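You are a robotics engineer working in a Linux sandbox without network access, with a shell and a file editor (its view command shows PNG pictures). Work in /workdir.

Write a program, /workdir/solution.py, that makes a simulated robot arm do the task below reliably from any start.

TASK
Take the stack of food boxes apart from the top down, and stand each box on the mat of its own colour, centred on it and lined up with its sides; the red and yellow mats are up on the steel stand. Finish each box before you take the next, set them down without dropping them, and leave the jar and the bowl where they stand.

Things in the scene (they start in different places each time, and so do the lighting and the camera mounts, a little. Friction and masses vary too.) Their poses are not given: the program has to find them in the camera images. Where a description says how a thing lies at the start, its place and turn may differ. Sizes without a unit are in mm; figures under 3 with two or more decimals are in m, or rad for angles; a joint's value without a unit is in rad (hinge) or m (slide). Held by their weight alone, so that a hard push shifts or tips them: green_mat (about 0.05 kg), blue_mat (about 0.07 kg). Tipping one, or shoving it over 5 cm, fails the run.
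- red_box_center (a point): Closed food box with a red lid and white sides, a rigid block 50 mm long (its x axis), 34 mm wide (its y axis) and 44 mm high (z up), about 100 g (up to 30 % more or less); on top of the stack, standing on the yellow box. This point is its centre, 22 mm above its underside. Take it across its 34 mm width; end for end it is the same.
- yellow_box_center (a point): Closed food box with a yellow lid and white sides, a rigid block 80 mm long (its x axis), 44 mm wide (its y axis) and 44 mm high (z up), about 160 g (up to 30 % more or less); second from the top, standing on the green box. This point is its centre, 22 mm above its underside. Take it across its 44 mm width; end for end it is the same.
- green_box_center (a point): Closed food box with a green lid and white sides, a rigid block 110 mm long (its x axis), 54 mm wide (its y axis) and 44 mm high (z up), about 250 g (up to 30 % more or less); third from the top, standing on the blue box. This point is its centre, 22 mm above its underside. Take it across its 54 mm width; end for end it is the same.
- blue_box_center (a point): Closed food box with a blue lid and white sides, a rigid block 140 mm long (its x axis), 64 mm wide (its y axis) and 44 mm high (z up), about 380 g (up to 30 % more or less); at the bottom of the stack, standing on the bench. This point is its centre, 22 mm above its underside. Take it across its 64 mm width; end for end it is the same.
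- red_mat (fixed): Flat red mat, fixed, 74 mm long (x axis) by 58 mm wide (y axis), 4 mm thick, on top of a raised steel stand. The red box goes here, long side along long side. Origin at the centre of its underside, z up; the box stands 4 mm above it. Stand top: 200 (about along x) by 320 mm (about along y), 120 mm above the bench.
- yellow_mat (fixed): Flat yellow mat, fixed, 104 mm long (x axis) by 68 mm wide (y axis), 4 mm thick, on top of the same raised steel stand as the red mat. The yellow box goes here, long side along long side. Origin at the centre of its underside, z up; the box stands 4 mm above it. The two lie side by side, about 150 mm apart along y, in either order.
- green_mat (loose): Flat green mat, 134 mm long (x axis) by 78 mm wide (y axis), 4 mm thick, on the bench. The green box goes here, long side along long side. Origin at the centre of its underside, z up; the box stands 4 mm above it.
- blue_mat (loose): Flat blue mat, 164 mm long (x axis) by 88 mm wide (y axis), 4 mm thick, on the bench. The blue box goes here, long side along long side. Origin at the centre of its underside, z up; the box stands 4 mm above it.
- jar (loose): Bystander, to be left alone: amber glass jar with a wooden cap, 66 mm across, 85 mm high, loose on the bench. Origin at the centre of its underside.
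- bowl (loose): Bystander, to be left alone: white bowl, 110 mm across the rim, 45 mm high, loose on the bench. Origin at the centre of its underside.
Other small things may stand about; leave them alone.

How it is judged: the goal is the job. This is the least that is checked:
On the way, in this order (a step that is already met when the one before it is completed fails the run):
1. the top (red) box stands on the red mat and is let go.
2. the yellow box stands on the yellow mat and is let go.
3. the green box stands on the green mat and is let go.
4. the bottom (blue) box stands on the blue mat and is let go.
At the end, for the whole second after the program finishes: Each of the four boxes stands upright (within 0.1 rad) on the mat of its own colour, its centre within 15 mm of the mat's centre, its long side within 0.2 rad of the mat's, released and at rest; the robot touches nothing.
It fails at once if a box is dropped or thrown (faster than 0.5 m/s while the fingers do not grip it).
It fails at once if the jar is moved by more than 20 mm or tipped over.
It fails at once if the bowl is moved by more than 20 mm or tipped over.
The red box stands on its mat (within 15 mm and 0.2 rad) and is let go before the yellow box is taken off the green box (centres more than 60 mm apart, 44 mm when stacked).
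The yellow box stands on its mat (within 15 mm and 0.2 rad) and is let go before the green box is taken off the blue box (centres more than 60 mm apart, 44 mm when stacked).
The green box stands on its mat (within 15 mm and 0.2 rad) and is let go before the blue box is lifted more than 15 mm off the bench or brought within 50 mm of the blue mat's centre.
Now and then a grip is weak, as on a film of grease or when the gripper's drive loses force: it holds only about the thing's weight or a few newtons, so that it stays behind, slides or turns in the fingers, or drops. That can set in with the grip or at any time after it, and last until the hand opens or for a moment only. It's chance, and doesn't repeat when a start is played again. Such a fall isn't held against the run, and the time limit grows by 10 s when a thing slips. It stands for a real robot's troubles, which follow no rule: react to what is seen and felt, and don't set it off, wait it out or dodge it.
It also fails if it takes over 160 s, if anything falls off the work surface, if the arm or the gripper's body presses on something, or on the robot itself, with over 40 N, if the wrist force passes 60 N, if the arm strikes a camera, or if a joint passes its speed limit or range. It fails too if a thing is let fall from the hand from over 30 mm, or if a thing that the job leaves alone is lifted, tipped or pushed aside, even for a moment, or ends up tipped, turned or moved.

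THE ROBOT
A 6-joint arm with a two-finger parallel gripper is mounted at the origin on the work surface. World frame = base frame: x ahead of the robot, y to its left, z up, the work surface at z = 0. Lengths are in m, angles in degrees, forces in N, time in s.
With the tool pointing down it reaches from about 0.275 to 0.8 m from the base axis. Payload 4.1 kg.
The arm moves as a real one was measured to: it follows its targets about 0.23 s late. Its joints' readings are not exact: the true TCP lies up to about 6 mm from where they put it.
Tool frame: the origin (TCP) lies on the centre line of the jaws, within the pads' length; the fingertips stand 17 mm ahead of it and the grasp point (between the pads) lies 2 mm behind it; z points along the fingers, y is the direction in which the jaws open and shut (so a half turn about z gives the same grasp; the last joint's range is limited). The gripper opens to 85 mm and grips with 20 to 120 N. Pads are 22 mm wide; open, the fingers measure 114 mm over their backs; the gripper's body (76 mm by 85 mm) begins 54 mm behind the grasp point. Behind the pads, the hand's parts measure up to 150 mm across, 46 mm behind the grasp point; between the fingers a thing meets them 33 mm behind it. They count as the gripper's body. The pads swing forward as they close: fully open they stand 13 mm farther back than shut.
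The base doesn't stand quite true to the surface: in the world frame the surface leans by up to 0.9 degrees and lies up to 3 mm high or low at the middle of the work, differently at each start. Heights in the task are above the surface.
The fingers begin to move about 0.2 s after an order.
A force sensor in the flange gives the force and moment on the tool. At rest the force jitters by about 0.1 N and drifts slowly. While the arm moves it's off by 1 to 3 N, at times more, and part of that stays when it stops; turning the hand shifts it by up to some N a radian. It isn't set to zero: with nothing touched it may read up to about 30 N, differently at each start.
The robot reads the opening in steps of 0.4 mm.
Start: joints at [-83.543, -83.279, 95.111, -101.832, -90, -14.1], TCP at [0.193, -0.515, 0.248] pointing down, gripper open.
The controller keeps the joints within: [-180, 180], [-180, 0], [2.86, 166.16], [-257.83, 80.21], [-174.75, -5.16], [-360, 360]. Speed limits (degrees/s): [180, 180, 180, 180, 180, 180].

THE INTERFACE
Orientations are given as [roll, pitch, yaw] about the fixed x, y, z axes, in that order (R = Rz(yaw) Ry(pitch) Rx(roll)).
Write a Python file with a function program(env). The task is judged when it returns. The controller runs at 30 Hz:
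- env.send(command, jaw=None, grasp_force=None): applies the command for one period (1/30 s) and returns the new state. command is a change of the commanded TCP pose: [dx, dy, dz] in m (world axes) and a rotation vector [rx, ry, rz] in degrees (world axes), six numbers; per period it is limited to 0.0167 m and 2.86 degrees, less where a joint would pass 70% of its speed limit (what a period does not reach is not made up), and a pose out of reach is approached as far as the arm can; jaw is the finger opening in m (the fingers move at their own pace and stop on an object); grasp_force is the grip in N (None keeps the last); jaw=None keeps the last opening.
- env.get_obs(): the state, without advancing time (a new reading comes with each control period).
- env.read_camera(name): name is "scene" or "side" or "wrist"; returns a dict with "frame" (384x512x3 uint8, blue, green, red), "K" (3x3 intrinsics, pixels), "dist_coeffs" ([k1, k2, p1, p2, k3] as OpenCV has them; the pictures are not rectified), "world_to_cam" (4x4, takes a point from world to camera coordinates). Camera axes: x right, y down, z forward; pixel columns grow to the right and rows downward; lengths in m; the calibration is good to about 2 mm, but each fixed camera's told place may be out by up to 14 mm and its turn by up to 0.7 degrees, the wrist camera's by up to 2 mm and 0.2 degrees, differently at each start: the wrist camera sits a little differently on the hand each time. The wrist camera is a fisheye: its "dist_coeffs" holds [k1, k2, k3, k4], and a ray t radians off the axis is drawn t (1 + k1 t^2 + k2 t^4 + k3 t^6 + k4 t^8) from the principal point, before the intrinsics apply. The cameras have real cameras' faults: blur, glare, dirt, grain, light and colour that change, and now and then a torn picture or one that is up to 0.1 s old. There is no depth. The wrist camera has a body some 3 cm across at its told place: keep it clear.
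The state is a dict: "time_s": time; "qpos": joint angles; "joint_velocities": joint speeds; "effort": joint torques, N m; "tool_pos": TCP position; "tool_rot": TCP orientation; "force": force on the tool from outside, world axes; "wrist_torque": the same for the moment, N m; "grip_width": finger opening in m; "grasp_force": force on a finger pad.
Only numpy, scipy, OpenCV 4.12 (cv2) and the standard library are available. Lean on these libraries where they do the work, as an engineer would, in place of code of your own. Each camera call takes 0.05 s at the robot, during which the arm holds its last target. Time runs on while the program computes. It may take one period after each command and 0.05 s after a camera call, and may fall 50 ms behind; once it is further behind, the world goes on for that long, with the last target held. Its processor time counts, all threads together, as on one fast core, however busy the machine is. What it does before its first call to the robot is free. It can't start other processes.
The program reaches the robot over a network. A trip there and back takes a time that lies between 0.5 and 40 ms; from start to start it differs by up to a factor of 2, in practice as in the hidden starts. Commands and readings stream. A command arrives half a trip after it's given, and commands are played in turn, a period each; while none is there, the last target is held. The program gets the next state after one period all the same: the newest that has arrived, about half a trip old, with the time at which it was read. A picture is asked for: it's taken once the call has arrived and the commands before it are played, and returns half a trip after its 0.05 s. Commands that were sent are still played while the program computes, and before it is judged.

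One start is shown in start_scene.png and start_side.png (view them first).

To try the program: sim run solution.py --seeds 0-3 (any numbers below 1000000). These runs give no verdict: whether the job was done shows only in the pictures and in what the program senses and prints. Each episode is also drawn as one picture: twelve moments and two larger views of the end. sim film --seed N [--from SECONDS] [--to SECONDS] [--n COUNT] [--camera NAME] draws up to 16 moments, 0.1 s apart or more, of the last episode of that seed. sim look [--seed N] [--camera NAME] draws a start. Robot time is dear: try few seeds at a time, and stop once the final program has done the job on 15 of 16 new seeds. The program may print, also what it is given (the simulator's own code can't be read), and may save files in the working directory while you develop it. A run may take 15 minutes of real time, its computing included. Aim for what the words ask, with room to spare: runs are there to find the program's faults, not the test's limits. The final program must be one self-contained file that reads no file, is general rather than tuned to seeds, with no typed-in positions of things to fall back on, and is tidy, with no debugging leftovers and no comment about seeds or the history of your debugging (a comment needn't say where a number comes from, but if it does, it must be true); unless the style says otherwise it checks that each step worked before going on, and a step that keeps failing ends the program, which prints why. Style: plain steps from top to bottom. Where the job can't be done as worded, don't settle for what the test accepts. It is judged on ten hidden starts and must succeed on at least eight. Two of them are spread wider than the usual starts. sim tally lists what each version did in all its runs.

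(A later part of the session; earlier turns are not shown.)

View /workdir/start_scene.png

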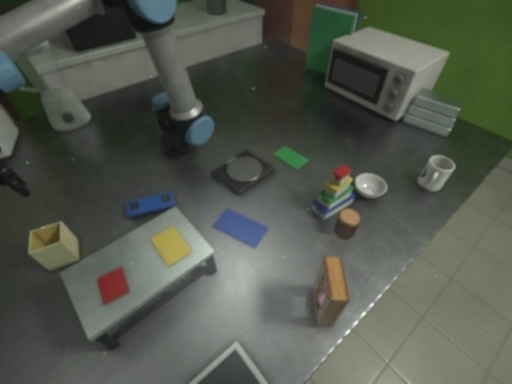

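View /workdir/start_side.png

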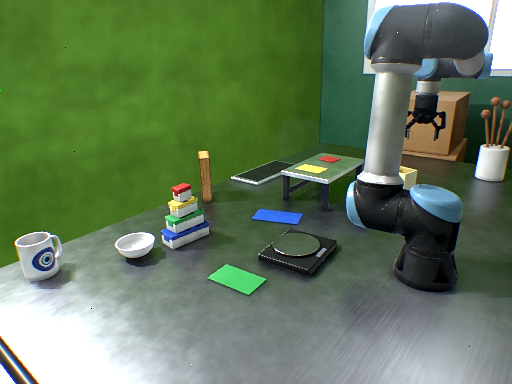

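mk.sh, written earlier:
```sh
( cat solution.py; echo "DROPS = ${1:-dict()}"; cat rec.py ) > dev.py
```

```bash
cd /workdir && cat -n dbg.py | sed -n 1,480p
```

```bash
cd /workdir && cat -n dbg.py | sed -n 480,1000p
```

```bash
cd /workdir && cat t12.py mk.sh rec.py; md5sum solution.py; sim tally | tail -30
```

```text
     1	"""Take a stack of four food boxes apart and stand each on the mat of its colour.
     2	
     3	Everything is found with the wrist camera. Lengths are in m, angles in degrees, forces in N.
     4	The pose of a box is that of its centre, the pose of a mat that of the middle of its upper face.
     5	"""
     6	from collections import namedtuple
     7	from itertools import product
     8	
     9	import cv2
    10	import numpy as np
    11	from scipy.optimize import differential_evolution, least_squares
    12	from scipy.spatial.transform import Rotation
    13	
    14	# The things
    15	ORDER = ("red", "yellow", "green", "blue")
    16	BOX_HEIGHT = 0.044
    17	BOX_SIZE = {"red": (0.050, 0.034, BOX_HEIGHT), "yellow": (0.080, 0.044, BOX_HEIGHT),
    18	            "green": (0.110, 0.054, BOX_HEIGHT), "blue": (0.140, 0.064, BOX_HEIGHT)}
    19	MAT_SIZE = {"red": (0.074, 0.058), "yellow": (0.104, 0.068), "green": (0.134, 0.078), "blue": (0.164, 0.088)}
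    20	MAT_THICKNESS = 0.004
    21	STAND_HEIGHT = 0.120
    22	STAND_SIZE = (0.200, 0.320, STAND_HEIGHT)
    23	ON_STAND = ("red", "yellow")
    24	BYSTANDERS = {"bowl": (0.055, 0.045), "jar": (0.033, 0.085)}  # radius and height
    25	LID_DEPTH = 0.010       # how far a lid reaches down the sides
    26	CLIP_DEPTH = 0.022      # how far the clip at each end does
    27	LID_ROUNDING = 0.0003   # what its rounded edges take off the outline
    28	
    29	# The robot
    30	RATE = 30
    31	MAX_JAW = 0.085
    32	JAW_ROOM = 0.014        # how much wider than a box the fingers open to take it
    33	RELEASE_ROOM = 0.005    # and to let go of it
    34	WIDEST_GRIP = 0.070
    35	GRIP_FORCE = 30.0
    36	GRIP_DEPTH = 0.019      # of the TCP below the top of a box
    37	EDGE_DEPTH = 0.026      # of the TCP past the edge by which a leaning hand takes a box
    38	HAND_ROW = 290          # the hand fills a wrist picture below this row
    39	WRIST_LENGTH = 0.27     # roughly, from the TCP back to the wrist joints
    40	STANDOFF = 0.064        # how far short of a grip the hand stops to look again
    41	MAX_WIND = 200          # of the last joint
    42	SURVEY_BEARINGS = (-35, 0, 35)
    43	SURVEY_RADII = (0.47, 0.58)
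    44	MAT_VIEW_Z = 0.37       # of the camera when it measures a mat
    45	TRAVEL_Z = 0.25         # the empty hand clears everything at this height
    46	CLEARANCE = 0.040       # under a carried box
    47	
    48	# When a box counts as finished, and how often it is tried
    49	GOOD_OFFSET = 0.007
    50	GOOD_ANGLE = 5.0
    51	ATTEMPTS = 7
    52	
    53	UP = np.array([0.0, 0.0, 1.0])
    54	DOWN = Rotation.from_euler("x", 180, degrees=True)
    55	CUBE_TURNS = Rotation.create_group("O")
    56	
    57	
    58	class Failure(Exception):
    59	    """The job can't go on."""
    60	
    61	
    62	class Dropped(Exception):
    63	    """The box is no longer between the fingers."""
    64	
    65	
    66	# ------------------------------------------------------------------------------------ geometry
    67	
    68	class Pose:
    69	    def __init__(self, pos, rot=Rotation.identity()):
    70	        self.pos, self.rot = np.array(pos, float), rot
    71	
    72	    def __mul__(self, other):
    73	        return Pose(self.apply(other.pos), self.rot * other.rot)
    74	
    75	    def __str__(self):
    76	        return "({:.0f}, {:.0f}, {:.0f}) mm, yaw {:.0f}, tilt {:.0f}".format(*self.pos * 1000, self.yaw, self.tilt)
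    77	
    78	    def apply(self, points):
    79	        return self.rot.apply(points) + self.pos
    80	
    81	    def inv(self):
    82	        return Pose(-self.rot.inv().apply(self.pos), self.rot.inv())
    83	
    84	    def at_height(self, z):
    85	        return Pose([*self.pos[:2], z], self.rot)
    86	
    87	    def raised(self, dz):
    88	        return Pose(self.pos + dz * UP, self.rot)
    89	
    90	    @property
    91	    def yaw(self):
    92	        return bearing(self.rot.apply([1, 0, 0]))
    93	
    94	    @property
    95	    def tilt(self):
    96	        return np.degrees(np.arccos(np.clip(self.rot.apply(UP)[2], -1, 1)))
    97	
    98	
    99	def turn(axis, angle):
   100	    return Rotation.from_euler(axis, angle, degrees=True)
   101	
   102	
   103	def bearing(vector):
   104	    return np.degrees(np.arctan2(vector[1], vector[0]))
   105	
   106	
   107	def gap(a, b=(0, 0)):
   108	    """The distance between two points as seen from above; from the arm's base if there is only one."""
   109	    return np.hypot(a[0] - b[0], a[1] - b[1])
   110	
   111	
   112	def fold(angle, period=180):
   113	    """The equivalent angle nearest to zero."""
   114	    return (angle + period / 2) % period - period / 2
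   115	
   116	
   117	def extent(colour, direction):
   118	    """The size of a box along a direction given in its own frame."""
   119	    return abs(direction) @ BOX_SIZE[colour]
   120	
   121	
   122	def half_height(colour, rot):
   123	    return extent(colour, rot.inv().apply(UP)) / 2
   124	
   125	
   126	def lid_up(box):
   127	    return box.tilt < 45
   128	
   129	
   130	def leans(tool):
   131	    return tool.tilt < 170
   132	
   133	
   134	def hand_down(pos, yaw):
   135	    return Pose(pos, turn("z", yaw) * DOWN)
   136	
   137	
   138	def box_corners(colour):
   139	    return np.array(list(product((-0.5, 0.5), repeat=3))) * BOX_SIZE[colour]
   140	
   141	
   142	# A flat coloured block, with its origin in the middle of its upper face.
   143	Slab = namedtuple("Slab", "colour length width depth")
   144	LID_ON_BOX = Pose(UP * BOX_HEIGHT / 2)
   145	
   146	
   147	def lid_of(colour):
   148	    length, width, _ = np.array(BOX_SIZE[colour]) - 2 * LID_ROUNDING
   149	    return Slab(colour, length, width, LID_DEPTH)
   150	
   151	
   152	def mat_of(colour):
   153	    return Slab(colour, *MAT_SIZE[colour], MAT_THICKNESS)
   154	
   155	
   156	# -------------------------------------------------------------------------------------- vision
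   157	
   158	class View:
   159	    """A wrist picture: the median of a few shots, which removes grain and tears."""
   160	
   161	    def __init__(self, shots):
   162	        frames = np.sort([shot["frame"] for shot in shots], axis=0)
   163	        self.image = cv2.medianBlur(frames[len(frames) // 2], 3).astype(np.float32)
   164	        self.value = self.image.max(axis=2)
   165	        self.clear = np.ones_like(self.value)
   166	        self.clear[HAND_ROW:] = 0
   167	        self.K = np.array(shots[-1]["K"], float)
   168	        self.dist = np.array(shots[-1]["dist_coeffs"], float)
   169	        matrix = np.array(shots[-1]["world_to_cam"])
   170	        self.from_world = Pose(matrix[:3, 3], Rotation.from_matrix(matrix[:3, :3]))
   171	        self.eye = self.from_world.inv().pos
   172	
   173	    def project(self, points):
   174	        local = self.from_world.apply(points.reshape(-1, 3))
   175	        rays = local[:, :2] / np.maximum(local[:, 2:], 1e-3)
   176	        return cv2.fisheye.distortPoints(rays[None], self.K, self.dist).reshape(*points.shape[:-1], 2)
   177	
   178	    def tint(self, colour):
   179	        """By how many grey levels each pixel leans to the colour."""
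   180	        b, g, r = cv2.split(self.image)
   181	        if colour == "yellow":
   182	            return np.minimum(r, g) - b - abs(r - g) / 2
   183	        if colour == "red":
   184	            return r - np.maximum(g, b) - np.maximum(g - b, 0)  # not the amber jar
   185	        return g - np.maximum(r, b) if colour == "green" else b - np.maximum(r, g)
   186	
   187	    def mask(self, colour):
   188	        """1 where the colour shows, 0 elsewhere; judged against the surroundings because glare pales it."""
   189	        strength = self.tint(colour) / (self.value + 15)
   190	        nearby = cv2.dilate(cv2.blur(strength, (3, 3)), np.ones((21, 21), np.uint8))
   191	        return np.clip((strength / np.maximum(nearby, 0.28) - 0.38) / 0.24, 0, 1)
   192	
   193	    def silhouette(self, corners):
   194	        """1 where the convex body with these corners shows."""
   195	        share = np.linspace(0, 1, 6)[:, None, None, None]
   196	        pixels = self.project(corners[:, None] * share + corners[None] * (1 - share))
   197	        image = np.zeros_like(self.value)
   198	        return cv2.fillConvexPoly(image, cv2.convexHull(np.int32(pixels.reshape(-1, 2) * 16)), 1.0, shift=4)
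   199	
   200	    def mat_silhouette(self, colour, mat):
   201	        corners = np.array(list(product((-0.5, 0.5), (-0.5, 0.5), (0,)))) * (*MAT_SIZE[colour], 0)
   202	        return self.silhouette(mat.apply(corners))
   203	
   204	
   205	def sample(image, pixels):
   206	    return cv2.remap(image, pixels.astype(np.float32), None, cv2.INTER_LINEAR)
   207	
   208	
   209	def grown(mask, pixels):
   210	    return cv2.dilate(mask, np.ones((2 * pixels + 1,) * 2, np.uint8))
   211	
   212	
   213	def plan_view(views, images, height, cell):
   214	    """A grid over the arm's reach at one height, and the mean of what the images show at its points."""
   215	    xs, ys = np.arange(0.15, 0.88, cell), np.arange(-0.75, 0.75, cell)
   216	    grid = np.stack(np.broadcast_arrays(xs[None], ys[:, None], height), axis=-1)
   217	    total, weights = 0, 1e-3
   218	    for view, image in zip(views, images):
   219	        pixels, rays = view.project(grid), grid - view.eye
   220	        steepness = rays[..., 2] ** 2 / (rays ** 2).sum(axis=-1)
   221	        weight = sample(view.clear, pixels) * steepness ** 2
   222	        total, weights = total + weight * sample(image, pixels), weights + weight
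   223	    return grid, np.float32(total / weights)
   224	
   225	
   226	def find_slab(views, slab, height, where=None):
   227	    """Search for a level slab at a known height, at the points that where(xy) allows.
   228	
   229	    Returns its pose and a score up to 1.
   230	    """
   231	    cell, rim = 0.004, 0.010
   232	    grid, plan = plan_view(views, [view.mask(slab.colour) for view in views], height, cell)
   233	    allowed = where and np.uint8(where(np.moveaxis(grid, -1, 0)))
   234	    half = int((np.hypot(slab.length, slab.width) / 2 + 1.5 * rim) / cell)
   235	    u, v = np.meshgrid(*[np.arange(-half, half + 1) * cell] * 2)
   236	    found = []
   237	    for yaw in range(0, 180, 6):
   238	        c, s = np.cos(np.radians(yaw)), np.sin(np.radians(yaw))
   239	        outside = np.maximum(abs(c * u + s * v) - slab.length / 2, abs(c * v - s * u) - slab.width / 2)
   240	        inner = np.clip(0.5 - outside / cell, 0, 1)
   241	        border = np.clip(0.5 - (outside - rim) / cell, 0, 1) - inner
   242	        scores = cv2.filter2D(plan, -1, inner / inner.sum() - border / border.sum())
   243	        _, score, _, (i, j) = cv2.minMaxLoc(scores, allowed)
   244	        found.append((Pose(grid[j, i], turn("z", yaw)), score))
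   245	    return max(found, key=lambda item: item[1])
   246	
   247	
   248	def find_rim(view, name):
   249	    """Search for the bowl's bright rim or the jar's wooden cap. Returns its centre and the share of it that is seen."""
   250	    cell, (radius, height) = 0.002, BYSTANDERS[name]
   251	    b, g, r = cv2.split(view.image)
   252	    image = np.log(view.value + 10) if name == "bowl" else np.minimum(r - g, g - b).clip(0) / view.value.mean()
   253	    grid, plan = plan_view([view], [image], height, cell)
   254	    plan = cv2.GaussianBlur(plan, (0, 0), 1)
   255	    dx, dy = cv2.Sobel(plan, -1, 1, 0) / 8, cv2.Sobel(plan, -1, 0, 1) / 8
   256	    strength = dx ** 2 + dy ** 2 + 0.02 ** 2
   257	    u, v = np.meshgrid(*[np.arange(-radius - 3 * cell, radius + 3.5 * cell, cell)] * 2)
   258	    ring, angle = np.exp(-0.5 * ((np.hypot(u, v) - radius) / cell) ** 2), 2 * np.arctan2(v, u)
   259	    scores = (cv2.filter2D((dx ** 2 - dy ** 2) / strength, -1, ring * np.cos(angle))
   260	              + cv2.filter2D(2 * dx * dy / strength, -1, ring * np.sin(angle))) / ring.sum()
   261	    _, score, _, (i, j) = cv2.minMaxLoc(scores)
   262	    return grid[j, i], score
   263	
   264	
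   265	def traces(views, colour, mat, earlier=None):
   266	    """Points, best first, where the views agree that something of the colour lies, or that its mat is covered.
   267	
   268	    What already showed in the earlier views from the same places is left out.
   269	    """
   270	    images = []
   271	    for k, view in enumerate(views):
   272	        seen, known = view.mask(colour), view.mat_silhouette(colour, mat)
   273	        covered = (1 - seen) * (1 - grown(1 - known, 6))
   274	        if earlier:
   275	            known = np.maximum(known, earlier[k].mask(colour))
   276	        image = cv2.medianBlur(seen * (1 - grown(known, 4)) + covered, 3)
   277	        images.append(np.sqrt(cv2.GaussianBlur(image, (0, 0), 6)))
   278	    grids, votes = zip(*[plan_view(views, images, height, 0.008) for height in np.arange(0.02, 0.19, 0.02)])
   279	    points, votes = np.reshape(grids, (-1, 3)), np.ravel(votes)
   280	    votes[gap(points.T) > 0.85] = 0
   281	    peaks = []
   282	    while len(peaks) < 5 and votes.max() > 0.15:
   283	        peaks.append(points[votes.argmax()])
   284	        votes[gap(points.T, peaks[-1]) < 0.12] = 0
   285	    return peaks
   286	
   287	
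   288	def outline(slab, eye):
   289	    """Points on a slab's outline as seen from eye (slab frame), and the direction of the outline there."""
   290	    points, along = [], []
   291	    half = np.array([slab.length, slab.width]) / 2
   292	    for axis, sign in product((0, 1), (-1, 1)):
   293	        side_shows = sign * eye[axis] > half[axis]
   294	        steps = np.linspace(-0.85, 0.85, 20 if axis else 14)
   295	        if side_shows and axis == 0 and slab.depth == LID_DEPTH:
   296	            steps = np.r_[np.linspace(-0.88, -0.66, 4), np.linspace(0.66, 0.88, 4)]  # beside the clip
   297	        edge = np.zeros((len(steps), 3))
   298	        edge[:, axis] = sign * half[axis]
   299	        edge[:, 1 - axis] = steps * half[1 - axis]
   300	        edge[:, 2] = -slab.depth if side_shows else 0
   301	        points.append(edge)
   302	        along.append(np.tile(np.cross(UP, sign * np.eye(3)[axis]), (len(steps), 1)))
   303	    return np.vstack(points), np.vstack(along)
   304	
   305	
   306	def find_edges(view, tint, avoid, slab, pose, reach):
   307	    """Where the colour ends, within reach pixels across the expected outline."""
   308	    points, along = outline(slab, pose.inv().apply(view.eye))
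   309	    pixels = view.project(pose.apply(points))
   310	    tangent = view.project(pose.apply(points + 0.001 * along)) - pixels
   311	    outward = tangent[:, ::-1] * [-1, 1] / np.linalg.norm(tangent, axis=1, keepdims=True)
   312	    steps = np.arange(-reach, reach + 0.1, 0.5)
   313	    line = pixels[:, None] + steps[:, None] * outward[:, None]
   314	    fall = sample(tint, line - outward[:, None] / 2) - sample(tint, line + outward[:, None] / 2)
   315	    peak = (fall * np.exp(-0.5 * (steps / reach) ** 2)).argmax(axis=1)
   316	    top = fall[np.arange(len(peak)), peak]
   317	    near = np.clip(fall - 0.4 * top[:, None], 0, None) * (abs(steps - steps[peak, None]) <= 2)
   318	    shift = near @ steps / (near.sum(axis=1) + 1e-6)
   319	    usable = sample(view.clear * (1 - avoid), (pixels + 3 * outward)[None])[0] > 0.5
   320	    good = usable & (top > max(1.5, 0.25 * np.percentile(top, 75)))
   321	    return points[good], (pixels + shift[:, None] * outward)[good], outward[good], usable.sum()
   322	
   323	
   324	def fit_edges(views, slab, start, slack, avoid=None, reaches=(6, 3, 2)):
   325	    """Refine a slab's pose on its edges. slack says how far off start may be: x, y, z and three angles.
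   326	
   327	    Returns the pose and the share of the outline that was found where that pose puts it.
   328	    """
   329	    tints = [cv2.GaussianBlur(view.tint(slab.colour), (0, 0), 0.8) for view in views]
   330	    avoid = avoid or [np.zeros_like(tint) for tint in tints]
   331	
   332	    def pose_of(x):
   333	        return start * Pose((x * slack)[:3], Rotation.from_rotvec((x * slack)[3:], degrees=True))
   334	
   335	    def misses(x):
   336	        pose = pose_of(x)
   337	        return np.concatenate([[]] + [((view.project(pose.apply(points)) - pixels) * outward).sum(axis=1)
   338	                                      for view, (points, pixels, outward, _) in zip(views, edges) if len(points)])
   339	
   340	    x = np.zeros(6)
   341	    for reach in reaches:
   342	        edges = [find_edges(*shown, slab, pose_of(x), reach) for shown in zip(views, tints, avoid)]
   343	        cap = reach / 2
   344	        x = least_squares(lambda x: np.r_[x, cap * np.arctan(misses(x) / cap)], x, max_nfev=8).x
   345	    return pose_of(x), (abs(misses(x)) < 1.5).sum() / max(1, sum(edge[3] for edge in edges))
   346	
   347	
   348	def skin(colour):
   349	    """A box's surface as patches, finer near the edges: centres, normals times areas, and which are coloured."""
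   350	    size = np.array(BOX_SIZE[colour])
   351	    depths = np.array([BOX_HEIGHT, 0.040, 0.031, CLIP_DEPTH, 0.014, LID_DEPTH, 0.006, 0.002, 0])
   352	    cuts = [-np.cos(np.linspace(0, np.pi, 12)) * size[0] / 2,
   353	            -np.cos(np.linspace(0, np.pi, 10)) * size[1] / 2, BOX_HEIGHT / 2 - depths]
   354	    centres, areas = [], []
   355	    for axis, sign in product(range(3), (-1, 1)):
   356	        cells = [list(zip((cut[1:] + cut[:-1]) / 2, np.diff(cut))) for cut in cuts]
   357	        cells[axis] = [(sign * size[axis] / 2, 1.0)]
   358	        patches = np.array(list(product(*cells)))
   359	        centres.append(patches[..., 0])
   360	        areas.append(np.outer(patches[..., 1].prod(axis=1), sign * np.eye(3)[axis]))
   361	    centres, areas = np.vstack(centres), np.vstack(areas)
   362	    depth = BOX_HEIGHT / 2 - centres[:, 2]
   363	    on_clip = (areas[:, 0] != 0) & (abs(centres[:, 1]) < size[1] / 4) & (depth < CLIP_DEPTH)
   364	    coloured = (depth < LID_DEPTH) | on_clip
   365	    centres[~coloured, :2] *= 1 - 0.003 / size[:2]  # the white body is a little slimmer than the lid
   366	    return centres, areas, coloured
   367	
   368	
   369	Match = namedtuple("Match", "pose gain quality")
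   370	
   371	
   372	def match_box(views, colour, mat, frame, spans, rest=Rotation.identity(), draws=300):
   373	    """Find the pose in which a box explains the pictures best, given that its mat has the same colour.
   374	
   375	    The box is tried turned by rest, and then moved by up to spans (x, y, z, roll, pitch, yaw) within frame.
   376	    gain says how much of the pictures it explains, quality what share of the box is seen as it should be.
   377	    """
   378	    centres, areas, coloured = skin(colour)
   379	    centres, areas = rest.apply(centres), rest.apply(areas)
   380	    layers = []
   381	    for view in views:
   382	        seen, behind = view.mask(colour), view.mat_silhouette(colour, mat)
   383	        as_lid, as_side = (1 - behind) * view.clear, behind * view.clear
   384	        layers.append(cv2.GaussianBlur(cv2.merge(
   385	            [as_lid * (2 * seen - 1), as_side * (1 - 2 * seen) - 0.5 * as_lid * seen, as_lid, as_side]), (0, 0), 1.2))
   386	
   387	    def poses(x):
   388	        x = x.reshape(6, -1).T * spans
   389	        return frame.apply(x[:, :3]), frame.rot * Rotation.from_euler("xyz", x[:, 3:], degrees=True)
   390	
   391	    def gains(x):
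   392	        pos, rot = poses(x)
   393	        axes = rot.as_matrix().transpose(0, 2, 1)
   394	        points, normals = centres @ axes + pos[:, None], areas @ axes
   395	        total = 0
   396	        for view, layer in zip(views, layers):
   397	            rays = view.eye - points
   398	            apparent = np.maximum(np.einsum("npi,npi->np", normals, rays), 0) / np.linalg.norm(rays, axis=2) ** 3
   399	            values = sample(layer, view.project(points))
   400	            total += np.einsum("np,npk->kn", apparent, np.where(coloured[:, None], values[..., ::2], values[..., 1::2]))
   401	        return total
   402	
   403	    rng = np.random.default_rng(0)
   404	    tries = rng.uniform(-1, 1, (6, draws))
   405	    ranks = np.concatenate([gains(part)[0] for part in np.array_split(tries, draws // 100, axis=1)])
   406	    best = differential_evolution(lambda x: -gains(x)[0], [(-1, 1)] * 6, init=tries.T[np.argsort(-ranks)[:30]],
   407	                                  maxiter=45, tol=0.002, mutation=(0.4, 0.9), recombination=0.9, seed=rng,
   408	                                  vectorized=True, updating="deferred", polish=False).x
   409	    (pos,), rot = poses(best)
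   410	    gain, ideal = gains(best)[:, 0]
   411	    return Match(Pose(pos, rot[0] * rest), gain, gain / (ideal + 1e-4))
   412	
   413	
   414	def fit_box(views, colour, mat, box, slack):
   415	    """Refine the pose of a box that is lid up on the edges of its lid, except where these lie against its mat."""
   416	    avoid = [grown(view.mat_silhouette(colour, mat), 4) * (1 - view.silhouette(box.apply(box_corners(colour))))
   417	             for view in views]
   418	    lid, found = fit_edges(views, lid_of(colour), box * LID_ON_BOX, slack, avoid)
   419	    return lid * LID_ON_BOX.inv(), found
   420	
   421	
   422	def fit_mat(views, colour, mat, height_slack, box=None):
   423	    """Refine the pose of a mat on those of its edges that the box leaves in sight. It may have been shoved."""
   424	    avoid = box and [grown(view.silhouette(box.apply(box_corners(colour))), 7) for view in views]
   425	
   426	    def fit(start):
   427	        return fit_edges(views, mat_of(colour), start, (0.01, 0.01, height_slack, 0.1, 0.1, 10), avoid, (10, 5, 2.5))
   428	
   429	    fits = [fit(mat)]
   430	    if fits[0][1] < 0.85:
   431	        fits.append(fit(find_slab(views, mat_of(colour), mat.pos[2], lambda xy: gap(xy, mat.pos) < 0.06)[0]))
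   432	    return max(fits, key=lambda item: item[1])
   433	
   434	
   435	# -------------------------------------------------------------------------------------- motion
   436	
   437	class Arm:
   438	    def __init__(self, env):
   439	        self.env = env
   440	        self.state = env.get_obs()
   441	        self.target = self.pose()
   442	        self.mount = self.target.inv() * View([env.read_camera("wrist")]).from_world.inv()
   443	        self.holding = None  # the opening of the fingers while they hold a box
   444	
   445	    def pose(self):
   446	        return Pose(self.state["tool_pos"], Rotation.from_euler("xyz", self.state["tool_rot"], degrees=True))
   447	
   448	    def step(self, target, **grip):
   449	        spin = (target.rot * self.target.rot.inv()).as_rotvec(degrees=True)
   450	        self.state = self.env.send(np.r_[target.pos - self.target.pos, spin], **grip)
   451	        self.target = target
   452	        if self.holding and self.state["grip_width"] < self.holding - 0.006:
   453	            self.holding = None
   454	            raise Dropped
   455	
   456	    def wait(self, seconds, **grip):
   457	        for _ in range(max(1, round(seconds * RATE))):
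   458	            self.step(self.target, **grip)
   459	
   460	    def move(self, goal, speed=0.42, accel=1.1, bow=np.zeros(3), stop_force=None):
   461	        """Move smoothly to goal, bowed sideways by bow. Returns False if stop_force was felt on the way."""
   462	        start, force = self.target, np.array(self.state["force"])
   463	        shift, spin = goal.pos - start.pos, (goal.rot * start.rot.inv()).as_rotvec()
   464	        distance, angle = np.linalg.norm(shift), np.linalg.norm(spin)
   465	        seconds = np.pi / 2 * max(distance / speed, np.sqrt(2 * distance / accel), angle / 1.35, np.sqrt(angle / 3))
   466	        for s in (1 - np.cos(np.linspace(0, np.pi, int(seconds * RATE) + 3)[1:])) / 2:
   467	            self.step(Pose(start.pos + s * shift + 4 * s * (1 - s) * bow, Rotation.from_rotvec(s * spin) * start.rot))
   468	            if stop_force and np.linalg.norm(self.state["force"] - force) > stop_force:
   469	                self.halt()
   470	                return False
   471	        return True
   472	
   473	    def halt(self):
   474	        """Take the target, which runs ahead, back to where the arm is."""
   475	        here = self.pose().pos
   476	        while (lead := np.linalg.norm(here - self.target.pos)) > 1e-6:
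   477	            self.step(Pose(self.target.pos + (here - self.target.pos) * min(1, 0.015 / lead), self.target.rot))
   478	
   479	    def rise(self, z=TRAVEL_Z):
   480	        if self.target.pos[2] < z - 0.001:
```

```text
   480	        if self.target.pos[2] < z - 0.001:
   481	            self.move(self.target.at_height(z))
   482	
   483	    def lower_until_touch(self, lowest):
   484	        """Creep down until something pushes back, or to the height lowest."""
   485	        free, felt = self.state["force"][2], 0
   486	        while self.target.pos[2] > lowest:
   487	            self.step(self.target.raised(-0.010 / RATE))
   488	            felt = felt + 1 if self.state["force"][2] - free > 3.5 else 0
   489	            if felt == 2:
   490	                return self.halt()
   491	        self.wait(0.2)
   492	
   493	    def set_jaw(self, opening):
   494	        """Move the fingers and wait until they stop. Returns the opening."""
   495	        self.holding = None
   496	        self.wait(0.35, jaw=min(opening, MAX_JAW), grasp_force=GRIP_FORCE)
   497	        for _ in range(20):
   498	            before = self.state["grip_width"]
   499	            self.wait(0.13)
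   500	            if abs(self.state["grip_width"] - before) < 0.0005:
   501	                break
   502	        return self.state["grip_width"]
   503	
   504	    def look(self, settle=0.45):
   505	        self.wait(settle)
   506	        if np.linalg.norm(self.pose().pos - self.target.pos) > 0.005:  # still under way, or out of reach
   507	            self.wait(0.7)
   508	            self.target = self.pose()
   509	        return View([self.env.read_camera("wrist") for _ in range(3)])
   510	
   511	    def look_from(self, point, yaw):
   512	        """Take a picture with the camera at point, or as near to it as is easily reached."""
   513	        rot = turn("z", self.nearest_yaw(yaw, point)) * DOWN
   514	        pos = point - rot.apply(self.mount.pos)
   515	        pos[:2] *= np.clip(gap(pos), 0.33, 0.73) / gap(pos)
   516	        self.rise()
   517	        self.move(Pose([*pos[:2], max(pos[2], TRAVEL_Z)], rot))
   518	        return self.look()
   519	
   520	    def last_joint(self, yaws, point):
   521	        """The last joint's angle once the hand has turned through yaws in turn and gone to point."""
   522	        turned = fold(np.diff([self.pose().yaw, *yaws]), 360).sum()
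   523	        return self.state["qpos"][5] + bearing(point) - bearing(self.state["tool_pos"]) - turned
   524	
   525	    def nearest_yaw(self, yaw, point):
   526	        """yaw or yaw plus half a turn: the nearer one, unless that winds up the last joint on the way to point."""
   527	        return min(yaw, yaw + 180, key=lambda yaw: abs(fold(yaw - self.target.yaw, 360))
   528	                   + 5 * max(0, abs(self.last_joint([yaw], point)) - MAX_WIND))
   529	
   530	
   531	# ------------------------------------------------------------------------------- finding things
   532	
   533	class Scene:
   534	    """What is known so far: the first pictures of the bench, and where the mats, boxes and bystanders are."""
   535	
   536	    def __init__(self, views, mats, boxes):
   537	        self.views, self.mats, self.boxes = views, mats, boxes
   538	        self.rims = {}  # name: centre and merit of the best sighting
   539	
   540	    def note_bystanders(self, views):
   541	        for view, name in product(views, BYSTANDERS):
   542	            centre, score = find_rim(view, name)
   543	            merit = score - 0.5 * gap(centre, view.eye)  # a view from straight above is the most exact
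   544	            if score > {"bowl": 0.58, "jar": 0.3}[name] and (name not in self.rims or merit > self.rims[name][1]):
   545	                self.rims[name] = centre, merit
   546	
   547	    def blocks(self, but):
   548	        """Pose and size of the stand and of all boxes but one."""
   549	        first, second = (self.mats[colour].pos for colour in ON_STAND)
   550	        yaw = fold(bearing(first - second) - 90) / 2  # between the line of the mats and the y axis
   551	        stand = Pose((first + second) / 2, turn("z", yaw)).raised(-STAND_HEIGHT / 2)
   552	        return [(stand, STAND_SIZE)] + [(box, BOX_SIZE[name]) for name, box in self.boxes.items() if name != but]
   553	
   554	
   555	def sweep(arm, radius=SURVEY_RADII[0]):
   556	    """Pictures of the whole bench from high up."""
   557	    arm.rise(0.30)
   558	    if abs(arm.state["qpos"][5]) > 50:  # unwind the last joint
   559	        arm.move(hand_down(arm.target.pos, arm.target.yaw + np.clip(arm.state["qpos"][5], -175, 175)))
   560	    views = []
   561	    for angle in SURVEY_BEARINGS:
   562	        arm.move(hand_down(turn("z", angle).apply([radius, 0, 0.38]), angle))
   563	        views.append(arm.look(0.35))
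   564	    return views
   565	
   566	
   567	def find_things(views):
   568	    """The best place, with its score, for each mat and for the lid on top of the stack."""
   569	    red_mat = find_slab(views, mat_of("red"), STAND_HEIGHT + MAT_THICKNESS)
   570	    red = red_mat[0].pos
   571	
   572	    def beside_red(xy):
   573	        return (abs(xy[0] - red[0]) < 0.12) & (abs(xy[1] - red[1]) < 0.25)
   574	
   575	    return {"red mat": red_mat,
   576	            "yellow mat": find_slab(views, mat_of("yellow"), STAND_HEIGHT + MAT_THICKNESS, beside_red),
   577	            "green mat": find_slab(views, mat_of("green"), MAT_THICKNESS),
   578	            "blue mat": find_slab(views, mat_of("blue"), MAT_THICKNESS),
   579	            "stack": find_slab(views, lid_of("red"), len(ORDER) * BOX_HEIGHT, lambda xy: gap(xy, red) > 0.12)}
   580	
   581	
   582	def survey(arm):
   583	    """Find the mats and the stack roughly, looking farther out if one of them is not seen well."""
   584	    views = []
   585	    for radius in SURVEY_RADII:
   586	        views += sweep(arm, radius)
   587	        found = find_things(views)
   588	        print({name: (str(pose), round(score, 2)) for name, (pose, score) in found.items()}) #DBG
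   589	        worst = min(found, key=lambda name: found[name][1])
   590	        if found[worst][1] > 0.58:
   591	            break
   592	    if found[worst][1] < 0.3:
   593	        raise Failure(f"can't find the {worst}")
   594	    mats = {colour: found[f"{colour} mat"][0] for colour in ORDER}
   595	    boxes = {colour: found["stack"][0].raised(-(k + 0.5) * BOX_HEIGHT) for k, colour in enumerate(ORDER)}
   596	    return Scene(views[:len(SURVEY_BEARINGS)], mats, boxes)
   597	
   598	
   599	def measure_mat(arm, colour, scene):
   600	    """The exact pose of a mat, seen from straight above. If it isn't there, the next best place is tried."""
   601	    first = scene.mats[colour]
   602	    for attempt, aside in enumerate((0.0, 0.08, 0.0, 0.08)):
   603	        rough = first
   604	        if attempt >= 2:
   605	            rough, _ = find_slab(scene.views, mat_of(colour), first.pos[2], lambda xy: gap(xy, first.pos) > 0.1)
   606	        view = arm.look_from(rough.at_height(MAT_VIEW_Z + aside).apply([0, aside, 0]), rough.yaw)
   607	        mat, found = fit_mat([view], colour, rough, height_slack=0.01)
   608	        print("  mat", mat, found) #DBG
   609	        if found > 0.7 and abs(mat.pos[2] - rough.pos[2]) < 0.025:
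   610	            scene.note_bystanders([view])
   611	            return mat
   612	    raise Failure(f"can't make out the edges of the {colour} mat")
   613	
   614	
   615	def locate_box(arm, colour, mat, expected):
   616	    """Look for a box that should lie as expected. Returns its pose and the pictures, or None.
   617	
   618	    The camera looks down past one corner, so that the white sides set the box off from its mat.
   619	    """
   620	    yaw = min(expected.yaw - 35, expected.yaw + 35, key=lambda yaw: abs(fold(yaw - arm.target.yaw)))
   621	    aside, above = turn("z", yaw).apply([0, 0.15, 0]), expected.pos + 0.21 * UP
   622	    for point in sorted([above + aside, above - aside], key=lambda point: abs(gap(point) - 0.55)):
   623	        view = arm.look_from(point, yaw)
   624	        spans = (0.03, 0.03, 0.001, 0, 0, 30)
   625	        box, _, quality = match_box([view], colour, mat, Pose(expected.pos), spans, expected.rot)
   626	        sure = quality > 0.45
   627	        if lid_up(box):
   628	            box, found = fit_box([view], colour, mat, box, (0.01, 0.01, 0.0003, 0.1, 0.1, 10))
   629	            sure = quality > 0.2 and found > 0.6 and quality + found > 1.1
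   630	        print("  locate", box, round(quality, 2), box.tilt < 45 and round(found, 2)) #DBG
   631	        if sure:
   632	            return box, [view]
   633	    return None
   634	
   635	
   636	def match_fallen_box(views, colour, mat, centre):
   637	    """The best match for a box near centre that may lie on any face, or stand leaning on something."""
   638	    reach = BOX_SIZE[colour][0] / 4 + 0.025
   639	    faces = Rotation.identity(), turn("x", 90), turn("y", 90), turn("x", 180)
   640	    spans = (reach, reach, 0.035, 0, 0, 190)
   641	    matches = [match_box(views, colour, mat, Pose(centre), spans, face, draws=700) for face in faces]
   642	    for lying in matches[1:3]:  # the white body may just as well lie on the other side of the lid
   643	        lid = lying.pose.apply(UP * (BOX_HEIGHT - LID_DEPTH) / 2)
   644	        matches.append(match_box(views, colour, mat, Pose(2 * lid - lying.pose.pos), (0.015, 0.015, 0.02, 0, 0, 20),
   645	                                 turn("z", 180) * lying.pose.rot))
   646	    level = max(matches, key=lambda match: match.gain)
   647	    print("  fallen", [(str(m.pose), float(round(m.gain, 4)), float(round(m.quality, 2))) for m in matches]) #DBG
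   648	    if lid_up(level.pose):
   649	        leaning = match_box(views, colour, mat, level.pose, (0.015, 0.015, 0.015, 40, 40, 15))
   650	        box, found = fit_box(views, colour, mat, leaning.pose, (0.005, 0.005, 0.005, 5, 5, 5))
   651	        print("  leaning", leaning.pose, leaning.gain, box, found) #DBG
   652	        if found > 0.6 and box.tilt > 8 and leaning.gain > 1.05 * level.gain:
   653	            return leaning._replace(pose=box)
   654	    return level
   655	
   656	
   657	def search_box(arm, colour, scene):
   658	    """Search the whole bench for a box. Returns its pose and the pictures."""
   659	    mat = scene.mats[colour]
   660	    for guess in [*traces(sweep(arm), colour, mat, scene.views)[:2], scene.boxes[colour].pos]:
   661	        yaw = bearing(guess)
   662	        views = [arm.look_from(guess + turn("z", yaw).apply(offset), yaw)
   663	                 for offset in ([0.06, 0.14, 0.25], [-0.11, 0, 0.25], [0.06, -0.14, 0.25])]
   664	        centre = next((point for point in traces(views, colour, mat) if np.linalg.norm(point - guess) < 0.1), guess)
   665	        print("  guess", guess, centre) #DBG
   666	        box, gain, quality = match_fallen_box(views, colour, mat, centre)
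   667	        if quality > 0.3 and gain > 0.001:
   668	            print(f"{colour}: found at {box}")
   669	            return box, views
   670	    raise Failure(f"can't find the {colour} box")
   671	
   672	
   673	def box_in_hand(arm, colour, mat, held):
   674	    """The pose of the box in the tool frame, where it was last at held. Between the pads it can slide and pitch."""
   675	    view = arm.look(0.2)
   676	    tool = view.from_world.inv() * arm.mount.inv()
   677	    slack = (0.005, 0.002, 0.005, 0.1, 3, 0.1)
   678	    box, found = fit_box([view], colour, mat, tool * held, slack)
   679	    print("  hand", (tool.inv() * box).pos.round(4), round((tool.inv() * box * Pose([0,0,0],DOWN)).tilt, 1), round(found, 2), round(arm.state["grasp_force"]), arm.state["time_s"]) #DBG
   680	    if found < 0.75 or has_slipped(held, tool.inv() * box):
   681	        middle = tool * Pose([held.pos[0], 0, 0.018])
   682	        match = match_box([view], colour, mat, middle, (0.025, 0.002, 0.020, 0, 50, 0), held.rot)
   683	        other, other_found = fit_box([view], colour, mat, match.pose, slack)
   684	        print("  hand2", (tool.inv() * other).pos.round(4), round((tool.inv() * other * Pose([0,0,0],DOWN)).tilt, 1), round(other_found, 2), match.quality) #DBG
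   685	        if other_found > found:
   686	            box, found = other, other_found
   687	    return tool.inv() * box if found > 0.6 else held
   688	
   689	
   690	def has_slipped(before, after):
   691	    change = before.inv() * after
   692	    return np.linalg.norm(change.pos) > 0.006 or change.tilt > 7
   693	
   694	
   695	# ---------------------------------------------------------------------------- choosing the grip
   696	
   697	# held: the box in the tool frame; width: the box between the pads; place: where the box is put down.
   698	Plan = namedtuple("Plan", "held width place")
   699	
   700	
   701	def rolls_needed(colour, rot):
   702	    """How many quarter rolls it takes to get a box lid up."""
   703	    x, y, z = rot.inv().apply(UP)
   704	    if z > 0.7:
   705	        return 0
   706	    return 1 if abs(x) > 0.7 or (abs(y) > 0.7 and BOX_SIZE[colour][0] <= WIDEST_GRIP) else 2
   707	
   708	
   709	def place_yaw(colour, rot, mat):
   710	    """The turn that lines a box up with its mat or, if it must still be rolled, lets it roll across the arm."""
   711	    if not rolls_needed(colour, rot):
   712	        return mat.yaw - bearing(rot.apply([1, 0, 0]))
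   713	    x, y, z = rot.as_matrix().T
   714	    roll_axis = y if abs(y[2]) < 0.7 else x if BOX_SIZE[colour][0] <= WIDEST_GRIP else z
   715	    return bearing(mat.pos) - bearing(roll_axis)
   716	
   717	
   718	def hold(colour, face, lean, shift):
   719	    """The box in the tool frame when taken through face: shift off its middle, or by an edge if the hand leans."""
   720	    half_length, _, half_depth = abs(face.inv().apply(BOX_SIZE[colour])) / 2
   721	    least = 0.006 if lean or face.apply(UP)[2] < 0.7 else 0.0  # keeps the fingertips off what the box lies on
   722	    tcp = np.array([0, 0, half_depth - GRIP_DEPTH])
   723	    if lean:
   724	        tcp = [half_length, 0, half_depth] - turn("y", abs(lean)).apply(EDGE_DEPTH * UP)
   725	    tcp = np.maximum(tcp, least) * [np.sign(lean), 0, 1] + [shift, 0, 0]
   726	    return Pose(face.apply(tcp), face * turn("y", lean) * DOWN).inv()
   727	
   728	
   729	def hand_clearance(arm, colour, tool, width, scene):
   730	    """How near the open hand comes, on its way in to the pose tool, to the other things that reach up to it."""
   731	    finger = width / 2 + JAW_ROOM / 2 + 0.015
   732	    levels = [(0.011, finger, 0.012), (0.014, finger, -0.020), (0.020, 0.075, -0.048), (0.038, 0.043, -0.056)]
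   733	    points = [(i * x, j * y, z) for x, y, z in levels for i, j in product((-1, 0, 1), (-1, 1))]
   734	    points += list(arm.mount.pos + 0.018 * np.vstack([np.eye(3), -np.eye(3)]))
   735	    points = tool.apply(np.vstack([np.array(points) - back * UP for back in np.arange(0, 0.16, 0.025)]))
   736	    rooms = [(abs(pose.inv().apply(points)) - np.array(size) / 2).max(axis=1).min()
   737	             for pose, size in scene.blocks(but=colour) if pose.pos[2] + size[2] / 2 > tool.pos[2] - 0.012]
   738	    rooms += [np.maximum(gap(points.T, centre) - BYSTANDERS[name][0], points[:, 2] - centre[2]).min()
   739	              for name, (centre, _) in scene.rims.items()]
   740	    return min(rooms, default=1.0)
   741	
   742	
   743	def choose_plan(arm, colour, box, scene, strayed, shunned_yaw):
   744	    """The best way to take a box and put it on its mat.
   745	
   746	    An upright box is taken from above, off its middle if that keeps the fingers away from something.
   747	    One that has tumbled is first brought to its mat, where there is room, and then rolled over there:
   748	    taken with the hand leaning one way and put down with it leaning the other.
   749	    """
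   750	    mat = scene.mats[colour]
   751	    at_mat = gap(box.pos, mat.pos) < 0.03
   752	    highest = (box.rot * CUBE_TURNS).apply(UP)[:, 2].max()
   753	    options = []
   754	    for face in CUBE_TURNS:  # z out of the upper face, y from pad to pad
   755	        length, width, _ = abs(face.inv().apply(BOX_SIZE[colour]))
   756	        if (box.rot * face).apply(UP)[2] < highest - 1e-6 or width > WIDEST_GRIP:
   757	            continue
   758	        ways = [(0, 0, 0)]
   759	        if length > 0.1:
   760	            ways += [(0, 0, shift) for shift in (0.012, -0.012, 0.024, -0.024)]
   761	        if strayed:
   762	            ways += [(30, 0, 0), (-30, 0, 0), (45, -90, 0), (-45, 90, 0)]
   763	        for (lean, roll, shift), half_turn in product(ways, (0, 180)):
   764	            held = hold(colour, face, lean, shift)
   765	            rot = turn("y", roll) * face.inv()
   766	            rot = turn("z", place_yaw(colour, rot, mat) + half_turn) * rot
   767	            place = Pose(mat.pos + half_height(colour, rot) * UP, rot)
   768	            take, put = box * held.inv(), place * held.inv()
   769	            wrists = [gap(tool.apply(-WRIST_LENGTH * UP)) for tool in (take, put)]
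   770	            if take.tilt < 125 or (lean and not 0.3 < min(wrists) <= max(wrists) < 0.78):
   771	                continue
   772	            rooms = np.array([hand_clearance(arm, colour, tool, width, scene) for tool in (take, put)])
   773	            wind = max(abs(arm.last_joint([take.yaw], take.pos)), abs(arm.last_joint([take.yaw, put.yaw], put.pos)))
   774	            turning = abs(fold(np.diff([arm.target.yaw, take.yaw, put.yaw]), 360)).sum()
   775	            cost = (turning + 5 * max(0, wind - MAX_WIND)
   776	                    + 300 * (shunned_yaw is not None and abs(fold(take.yaw - shunned_yaw, 360)) < 45)
   777	                    + 400 * (abs(width - BOX_SIZE[colour][1]) > 0.001)
   778	                    + 1e4 * abs(shift)
   779	                    + 1000 * rolls_needed(colour, rot)
   780	                    + (300 if at_mat else 1600) * bool(lean)
   781	                    + 2e5 * (0.012 - rooms).clip(0).sum())
   782	            options.append((cost, rooms.min(), Plan(held, width, place)))
   783	    _, room, plan = min(options, key=lambda option: option[0], default=(0, -1, None))
   784	    print("  plan", _, room, [round(o[1], 3) for o in options[:10:2]], plan.held, scene.rims) #DBG
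   785	    if plan is None or (strayed and room < -0.015):
   786	        raise Failure(f"the hand has no room to move the {colour} box from {box}")
   787	    return plan
   788	
   789	
   790	# ------------------------------------------------------------------------------- handling boxes
   791	
   792	def aim(arm, colour, mat, box, views, plan):
   793	    """Bring the open hand near a box and measure the box again from there. Returns its pose, or None."""
   794	    tool = box * plan.held.inv()
   795	    room = JAW_ROOM if lid_up(box) else 2 * JAW_ROOM  # a tumbled box is measured less exactly
   796	    arm.wait(0, jaw=min(MAX_JAW, plan.width + room))
   797	    start = tool * Pose(-UP * max(STANDOFF, 0.2 - tool.pos[2]))
   798	    if leans(tool):
   799	        arm.move(hand_down(start.at_height(arm.target.pos[2]).pos, tool.yaw))
   800	        arm.move(start.at_height(arm.target.pos[2]))
   801	    arm.move(start)
   802	    if not arm.move(tool * Pose(-UP * STANDOFF), 0.2, stop_force=15):
   803	        return None
   804	    view = arm.look()
   805	    box, _, found = match_box([*views, view], colour, mat, Pose(box.pos), (0.015, 0.015, 0.015, 0, 0, 12), box.rot)
   806	    print("  aim0", box, found) #DBG
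   807	    if lid_up(box):
   808	        box, _ = fit_box([*views, view], colour, mat, box, (0.01, 0.01, 0.005, 0.1, 0.1, 10))
   809	        box, found = fit_box([view], colour, mat, box, (0.005, 0.005, 0.0003, 0.1, 0.1, 5))
   810	    print("  aim", box, found) #DBG
   811	    return box if found > (0.6 if lid_up(box) else 0.3) else None
   812	
   813	
   814	def grip(arm, tool, width):
   815	    """Close the fingers at the pose tool. True if they then hold something of the given width."""
   816	    arm.move(tool * Pose(-UP * 0.042), 0.15)
   817	    arm.move(tool, 0.03, stop_force=8)
   818	    if np.linalg.norm(arm.target.pos - tool.pos) < 0.008:
   819	        arm.wait(0.15)
   820	        opening = arm.set_jaw(0)
   821	        if abs(opening - width) < 0.004:
   822	            arm.holding = opening
   823	            return True
   824	    let_go(arm, width + JAW_ROOM)
   825	    return False
   826	
   827	
   828	def let_go(arm, opening):
   829	    arm.set_jaw(opening)
   830	    arm.move(arm.target * Pose(-UP * 0.05), 0.2)
   831	
   832	
   833	def carrying_height(arm, colour, held, tool, scene):
   834	    """The height of the TCP at which the box clears whatever may stand on its way to the pose tool."""
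   835	    path = np.linspace(arm.target.pos[:2], tool.pos[:2], 30)
   836	    tops = [height for _, height in BYSTANDERS.values()]
   837	    for pose, size in scene.blocks(but=colour):
   838	        near = (np.hypot(*size[:2]) + BOX_SIZE[colour][0]) / 2 + 0.03
   839	        if gap(path.T, pose.pos).min() < near:
   840	            tops.append(pose.pos[2] + size[2] / 2)
   841	    hanging = max(tool.pos[2] - scene.mats[colour].pos[2], held.apply(box_corners(colour))[:, 2].max())
   842	    return max(tops) + CLEARANCE + hanging
   843	
   844	
   845	def carry(arm, tool):
   846	    """Carry the box level to above the pose tool. A long way bends around the arm's base."""
   847	    start = arm.target
   848	    if leans(start):
   849	        arm.move(hand_down(start.pos, start.yaw))
   850	    middle = (start.pos + tool.pos) / 2 * [1, 1, 0]
   851	    radius = min(0.5, (gap(start.pos) + gap(tool.pos)) / 2)
   852	    bow = middle * max(0, radius / gap(middle) - 1)
   853	    arm.move(hand_down(tool.at_height(start.pos[2]).pos, tool.yaw), 0.28, 0.7, bow)
   854	
   855	
   856	def set_down(arm, tool):
   857	    """Lower the box gently until it stands, which should be with the hand at the pose tool, and let go."""
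   858	    if arm.target.pos[2] > tool.pos[2] + 0.036:
   859	        arm.move(tool.at_height(arm.target.pos[2]))
   860	        arm.move(tool.raised(0.035), 0.22)
   861	    arm.move(tool.raised(min(0.006, arm.target.pos[2] - tool.pos[2])), 0.04, stop_force=8)
   862	    arm.wait(0.3)
   863	    arm.lower_until_touch(tool.pos[2] - 0.008)
   864	    print("  touch", round((arm.pose().pos[2] - tool.pos[2]) * 1000, 1), arm.state["time_s"]) #DBG
   865	    let_go(arm, arm.holding + RELEASE_ROOM)
   866	
   867	
   868	def transfer(arm, colour, box, plan, scene):
   869	    """One try at moving a box to its mat. Returns where it should be now, or None if that is not known."""
   870	    take, put = box * plan.held.inv(), plan.place * plan.held.inv()
   871	    lid_in_sight = plan.held.tilt > 175 and abs(plan.width - BOX_SIZE[colour][1]) < 0.001
   872	
   873	    def in_hand(last):
   874	        return box_in_hand(arm, colour, scene.mats[colour], last) if lid_in_sight else last
   875	
   876	    if not grip(arm, take, plan.width):
   877	        print(f"{colour}: no grip on the box")
   878	        return box
   879	
   880	    try:
   881	        # Lift it, first only a little, and see that it comes along.
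   882	        gripped = now = in_hand(plan.held)
   883	        lifted = arm.target * Pose(-UP * (0.020 if lid_in_sight else 0.045))
   884	        raised = lifted.at_height(max(lifted.pos[2], carrying_height(arm, colour, plan.held, put, scene)))
   885	        for stop, speed in ((lifted, 0.1), (raised, 0.3)):
   886	            arm.move(stop, speed)
   887	            now = in_hand(now)
   888	            if has_slipped(gripped, now) or arm.state["grasp_force"] < GRIP_FORCE / 3:
   889	                print(f"{colour}: the grip is not holding; setting the box back")
   890	                set_down(arm, box * (now * gripped.inv() * plan.held).inv())
   891	                return box
   892	
   893	        # Carry it over and set it down, allowing for any slip on the way.
   894	        carry(arm, put)
   895	        now = in_hand(now)
   896	        if has_slipped(gripped, now):
   897	            print(f"{colour}: the box has shifted in the fingers")
   898	            put = plan.place * (now * gripped.inv() * plan.held).inv()
   899	        set_down(arm, put)
   900	        return plan.place
   901	
   902	    except Dropped:
   903	        print(f"{colour}: the box has fallen")
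   904	        print(arm.pose(), arm.state["time_s"]) #DBG
   905	        arm.halt()
   906	        below = [pose for pose in (box, plan.place) if gap(pose.pos, arm.target.pos) < 0.02]
   907	        let_go(arm, plan.width + JAW_ROOM)
   908	        return min(below, key=lambda pose: np.linalg.norm(pose.pos - arm.target.pos), default=None)
   909	
   910	
   911	def finish_box(arm, colour, scene):
   912	    """Work on one box until it is seen to stand on its mat. Returns the poses in which it was seen."""
   913	    expected, sightings, strayed, shunned_yaw = scene.boxes[colour], [], False, None
   914	    while True:
   915	        # See where it is.
   916	        seen = expected and locate_box(arm, colour, scene.mats[colour], expected)
   917	        box, views = seen or search_box(arm, colour, scene)
   918	        scene.boxes[colour], strayed = box, strayed or not seen
   919	        sightings.append(box)
   920	
   921	        # Measure the mat again if the box is on it or may have shoved it.
   922	        mat = scene.mats[colour]
   923	        if not seen or gap(box.pos, mat.pos) < MAT_SIZE[colour][0] / 2:
   924	            mat_views = views
   925	            if gap(box.pos, mat.pos) > 0.15:
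   926	                mat_views = [arm.look_from(mat.at_height(MAT_VIEW_Z).pos, mat.yaw)]
   927	            measured, found = fit_mat(mat_views, colour, mat, height_slack=0.0005, box=box)
   928	            print("  remat", measured, found) #DBG
   929	            if found > 0.6:
   930	                mat = scene.mats[colour] = measured
   931	
   932	        # Stop if the box stands well.
   933	        offset, angle = gap(box.pos, mat.pos), abs(fold(box.yaw - mat.yaw))
   934	        underside = box.pos[2] - BOX_HEIGHT / 2 - mat.pos[2]
   935	        if offset < GOOD_OFFSET and max(angle, box.tilt) < GOOD_ANGLE and abs(underside) < 0.010:
   936	            print(f"{colour}: on its mat, {offset * 1000:.1f} mm and {angle:.1f} degrees off")
   937	            return sightings
   938	        if len(sightings) > ATTEMPTS:
   939	            raise Failure(f"the {colour} box is still not on its mat after {ATTEMPTS} tries")
   940	
   941	        # Otherwise take a closer look and move it there.
   942	        scene.note_bystanders(views)
   943	        plan = choose_plan(arm, colour, box, scene, strayed, shunned_yaw)
   944	        aimed = aim(arm, colour, mat, box, views, plan)
   945	        if aimed:
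   946	            sightings[-1], shunned_yaw = aimed, None
   947	            expected = transfer(arm, colour, aimed, plan, scene)
   948	        else:
   949	            print(f"{colour}: no clear sight of the box; trying from the other side")
   950	            expected, shunned_yaw = box, arm.target.yaw
   951	            arm.move(arm.target * Pose(-UP * 0.05))
   952	
   953	
   954	def program(env):
   955	    arm = Arm(env)
   956	    try:
   957	        scene = survey(arm)
   958	        for k, colour in enumerate(ORDER):
   959	            scene.mats[colour] = measure_mat(arm, colour, scene)
   960	            in_stack, *later = finish_box(arm, colour, scene)
   961	
   962	            # The next box stood right under this one.
   963	            if k + 1 < len(ORDER):
   964	                scene.boxes[ORDER[k + 1]] = in_stack.raised(-BOX_HEIGHT)
   965	
   966	            # If this box went astray near a finished one, it may have knocked it.
   967	            astray = [box.pos for box in later[:-1] if np.linalg.norm(box.pos - in_stack.pos) > 0.02]
   968	            for done in ORDER[:k]:
   969	                if any(np.linalg.norm(pos - scene.boxes[done].pos) < 0.2 for pos in astray):
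   970	                    finish_box(arm, done, scene)
   971	        print("All four boxes stand on their mats.")
   972	    except Failure as reason:
   973	        print("Stopped:", reason)
```

```text
from lib import *
from multiprocessing import Pool
cv2.setNumThreads(1)
D=pickle.load(open('ver.pk','rb'))
def judge(v,c,mat,e):
    near=match_box([v],c,mat,e,(.003,.003,.001,0,0,2),draws=100)
    wide=match_box([v],c,mat,e,(.03,.03,.001,0,0,30))
    b,fo=fit_box([v],c,mat,near.pose,(.005,.005,.0003,.1,.1,5))
    return near.quality,wide.quality,fo,gap(b.pos,e.pos)*1e3,abs(fold(b.yaw-e.yaw)),gap(wide.pose.pos,e.pos)*1e3,near.gain,wide.gain
def one(x):
    n,c,p,yaw,sh=x; rng=np.random.default_rng(1); out=[]
    for dx,dy,da in ((0,0,0),)*4+((.013,0,0),(-.013,0,0),(0,.013,0),(0,-.013,0),(0,0,10)):
        s=dict(sh[0]); s['frame']=np.clip(s['frame']*rng.uniform(.8,1.1,3)**.3+rng.normal(0,2,s['frame'].shape),0,255).astype('u1'); v=View([s])
        mat=Pose(p+rng.normal(0,.0008,3),turn('z',yaw+rng.normal(0,.3)))
        m2,f2=fit_mat([v],c,mat,.0005,mat.raised(.022))
        if f2>.85: mat=m2
        out.append(judge(v,c,mat,mat.raised(.022)*Pose([dx,dy,0],turn('z',da)))+(f2,gap(m2.pos,p)*1e3))
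    return out
with Pool(4) as P: R=np.array(P.map(one,D))
np.save('R.npy',R); np.set_printoptions(suppress=True,precision=2,linewidth=150)
for x,r in zip(D,R):
    g=r[:4]
    if g[:,0].min()<.3 or g[:,2].min()<.8 or g[:,3].max()>4.5 or g[:,4].max()>2 or (g[:,1]-g[:,0]).max()>.1 or g[:,8].min()<.85: print(x[0],x[1],'q',g[:,0],'dq',g[:,1]-g[:,0],'fo',g[:,2],'off',g[:,3],'mat',g[:,8].min().round(2),g[:,9].max().round(1))
ok=(R[...,0]>.15)&(R[...,2]>.6)&(R[...,3]<7)&(R[...,4]<5)
print(ok.mean(0)); 
for t in (.1,.15,.2,.3): print(t,(ok&(R[...,1]-R[...,0]<t)).mean(0))
print([(D[i][0],D[i][1],j) for i,j in np.argwhere(ok[:,4:]&((R[...,1]-R[...,0])[:,4:]<.2))])
c=pickle.load(open('data/p0.pk','rb'))[0][1]; M=np.linalg.inv(c['world_to_cam'])
for u in ((318,75),(390,110),(440,122)):
    r=M[:3,:3]@np.linalg.inv(c['K'])@[*u,1]; print('microwave foot',M[:3,3]-r*M[2,3]/r[2])
grep -v '#DBG' dbg.py > solution.py; ( cat dbg.py; echo "DROPS = ${1:-dict()}"; cat rec.py ) > dev.py

_inner = program
_mm = measure_mat
def measure_mat(arm, colour, rough):
    if colour == DROPS.get('stop'): raise Failure('test over')
    return _mm(arm, colour, rough)
def program(env):
    import pickle, os
    log = {'st': [], 'pics': []}
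    S = dict(n=0, t=None, last=None, drop=0)
    class W:
        def get_obs(s): return env.get_obs()
        def send(s, c, **k):
            if k.get('jaw') == 0:
                S['n'] += S['t'] is None; S['t'] = 0.0
            elif k.get('jaw'): S['t'] = None
            elif S['t'] is not None and S['n'] in DROPS:
                S['t'] += np.hypot(c[0], c[1])
                if S['t'] > DROPS[S['n']]:
                    k = dict(jaw=log['st'][-1]['grip_width'] + 0.006); S['t'] = None; S['drop'] = 9; print('STAGED DROP')
            if S['drop']:
                S['drop'] -= 1
                if not S['drop']: k = dict(jaw=0)
            o = env.send(c, **k); log['st'].append(o); return o
        def read_camera(s, n):
            c = env.read_camera(n); o = log['st'][-1] if log['st'] else None
            if not log['pics'] or log['pics'][-1][2] is not o: log['pics'].append((n, c, o))
            return c
    try:
        _inner(W())
    finally:
        k = len(os.listdir('data'))
        pickle.dump(log, open(f'data/r{k}_{os.getpid()}.pk', 'wb')); print('saved', f'r{k}_{os.getpid()}')
f4b657032b2754eb95303cb1c686004a  solution.py
versions 1-5: 11 runs
version 6, dev.py: 1 runs, on seeds 6; peak wrist force 11 N, highest fall 130 mm, largest shift of a thing to be left alone 0 mm
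version 7, dev.py: 1 runs, on seeds 8; peak wrist force 10 N, highest fall 160 mm, largest shift of a thing to be left alone 0 mm
version 8, dev.py: 1 runs, on seeds 9; peak wrist force 12 N, highest fall 94 mm, largest shift of a thing to be left alone 0 mm
version 9, dev.py: 3 runs, on seeds 9-11; peak wrist force 16 N, highest fall 132 mm, largest shift of a thing to be left alone 19 mm
version 10, dev.py: 1 runs, on seeds 12; peak wrist force 14 N, highest fall 127 mm, largest shift of a thing to be left alone 0 mm
version 11, dev.py: 3 runs, on seeds 13-15; peak wrist force 18 N, highest fall 154 mm, largest shift of a thing to be left alone 0 mm
version 12, dev.py: 2 runs, on seeds 16-17; peak wrist force 61 N, highest fall 154 mm, largest shift of a thing to be left alone 0 mm
version 13, solution.py: 16 runs, on seeds 100-115; peak wrist force 21 N, highest fall 0 mm, largest shift of a thing to be left alone 4 mm
version 14, dev.py: 5 runs, on seeds 112,222,267-268,307; peak wrist force 22 N, highest fall 0 mm, largest shift of a thing to be left alone 0 mm
version 15, dev.py: 2 runs, on seeds 17-18; peak wrist force 15 N, highest fall 170 mm, largest shift of a thing to be left alone 0 mm
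version 16, solution.py as it stands: 8 runs, on seeds 300-307; peak wrist force 19 N, highest fall 0 mm, largest shift of a thing to be left alone 0 mm
version 17, dev.py: 1 runs, on seeds 300; peak wrist force 11 N, highest fall 0 mm, largest shift of a thing to be left alone 0 mm
```

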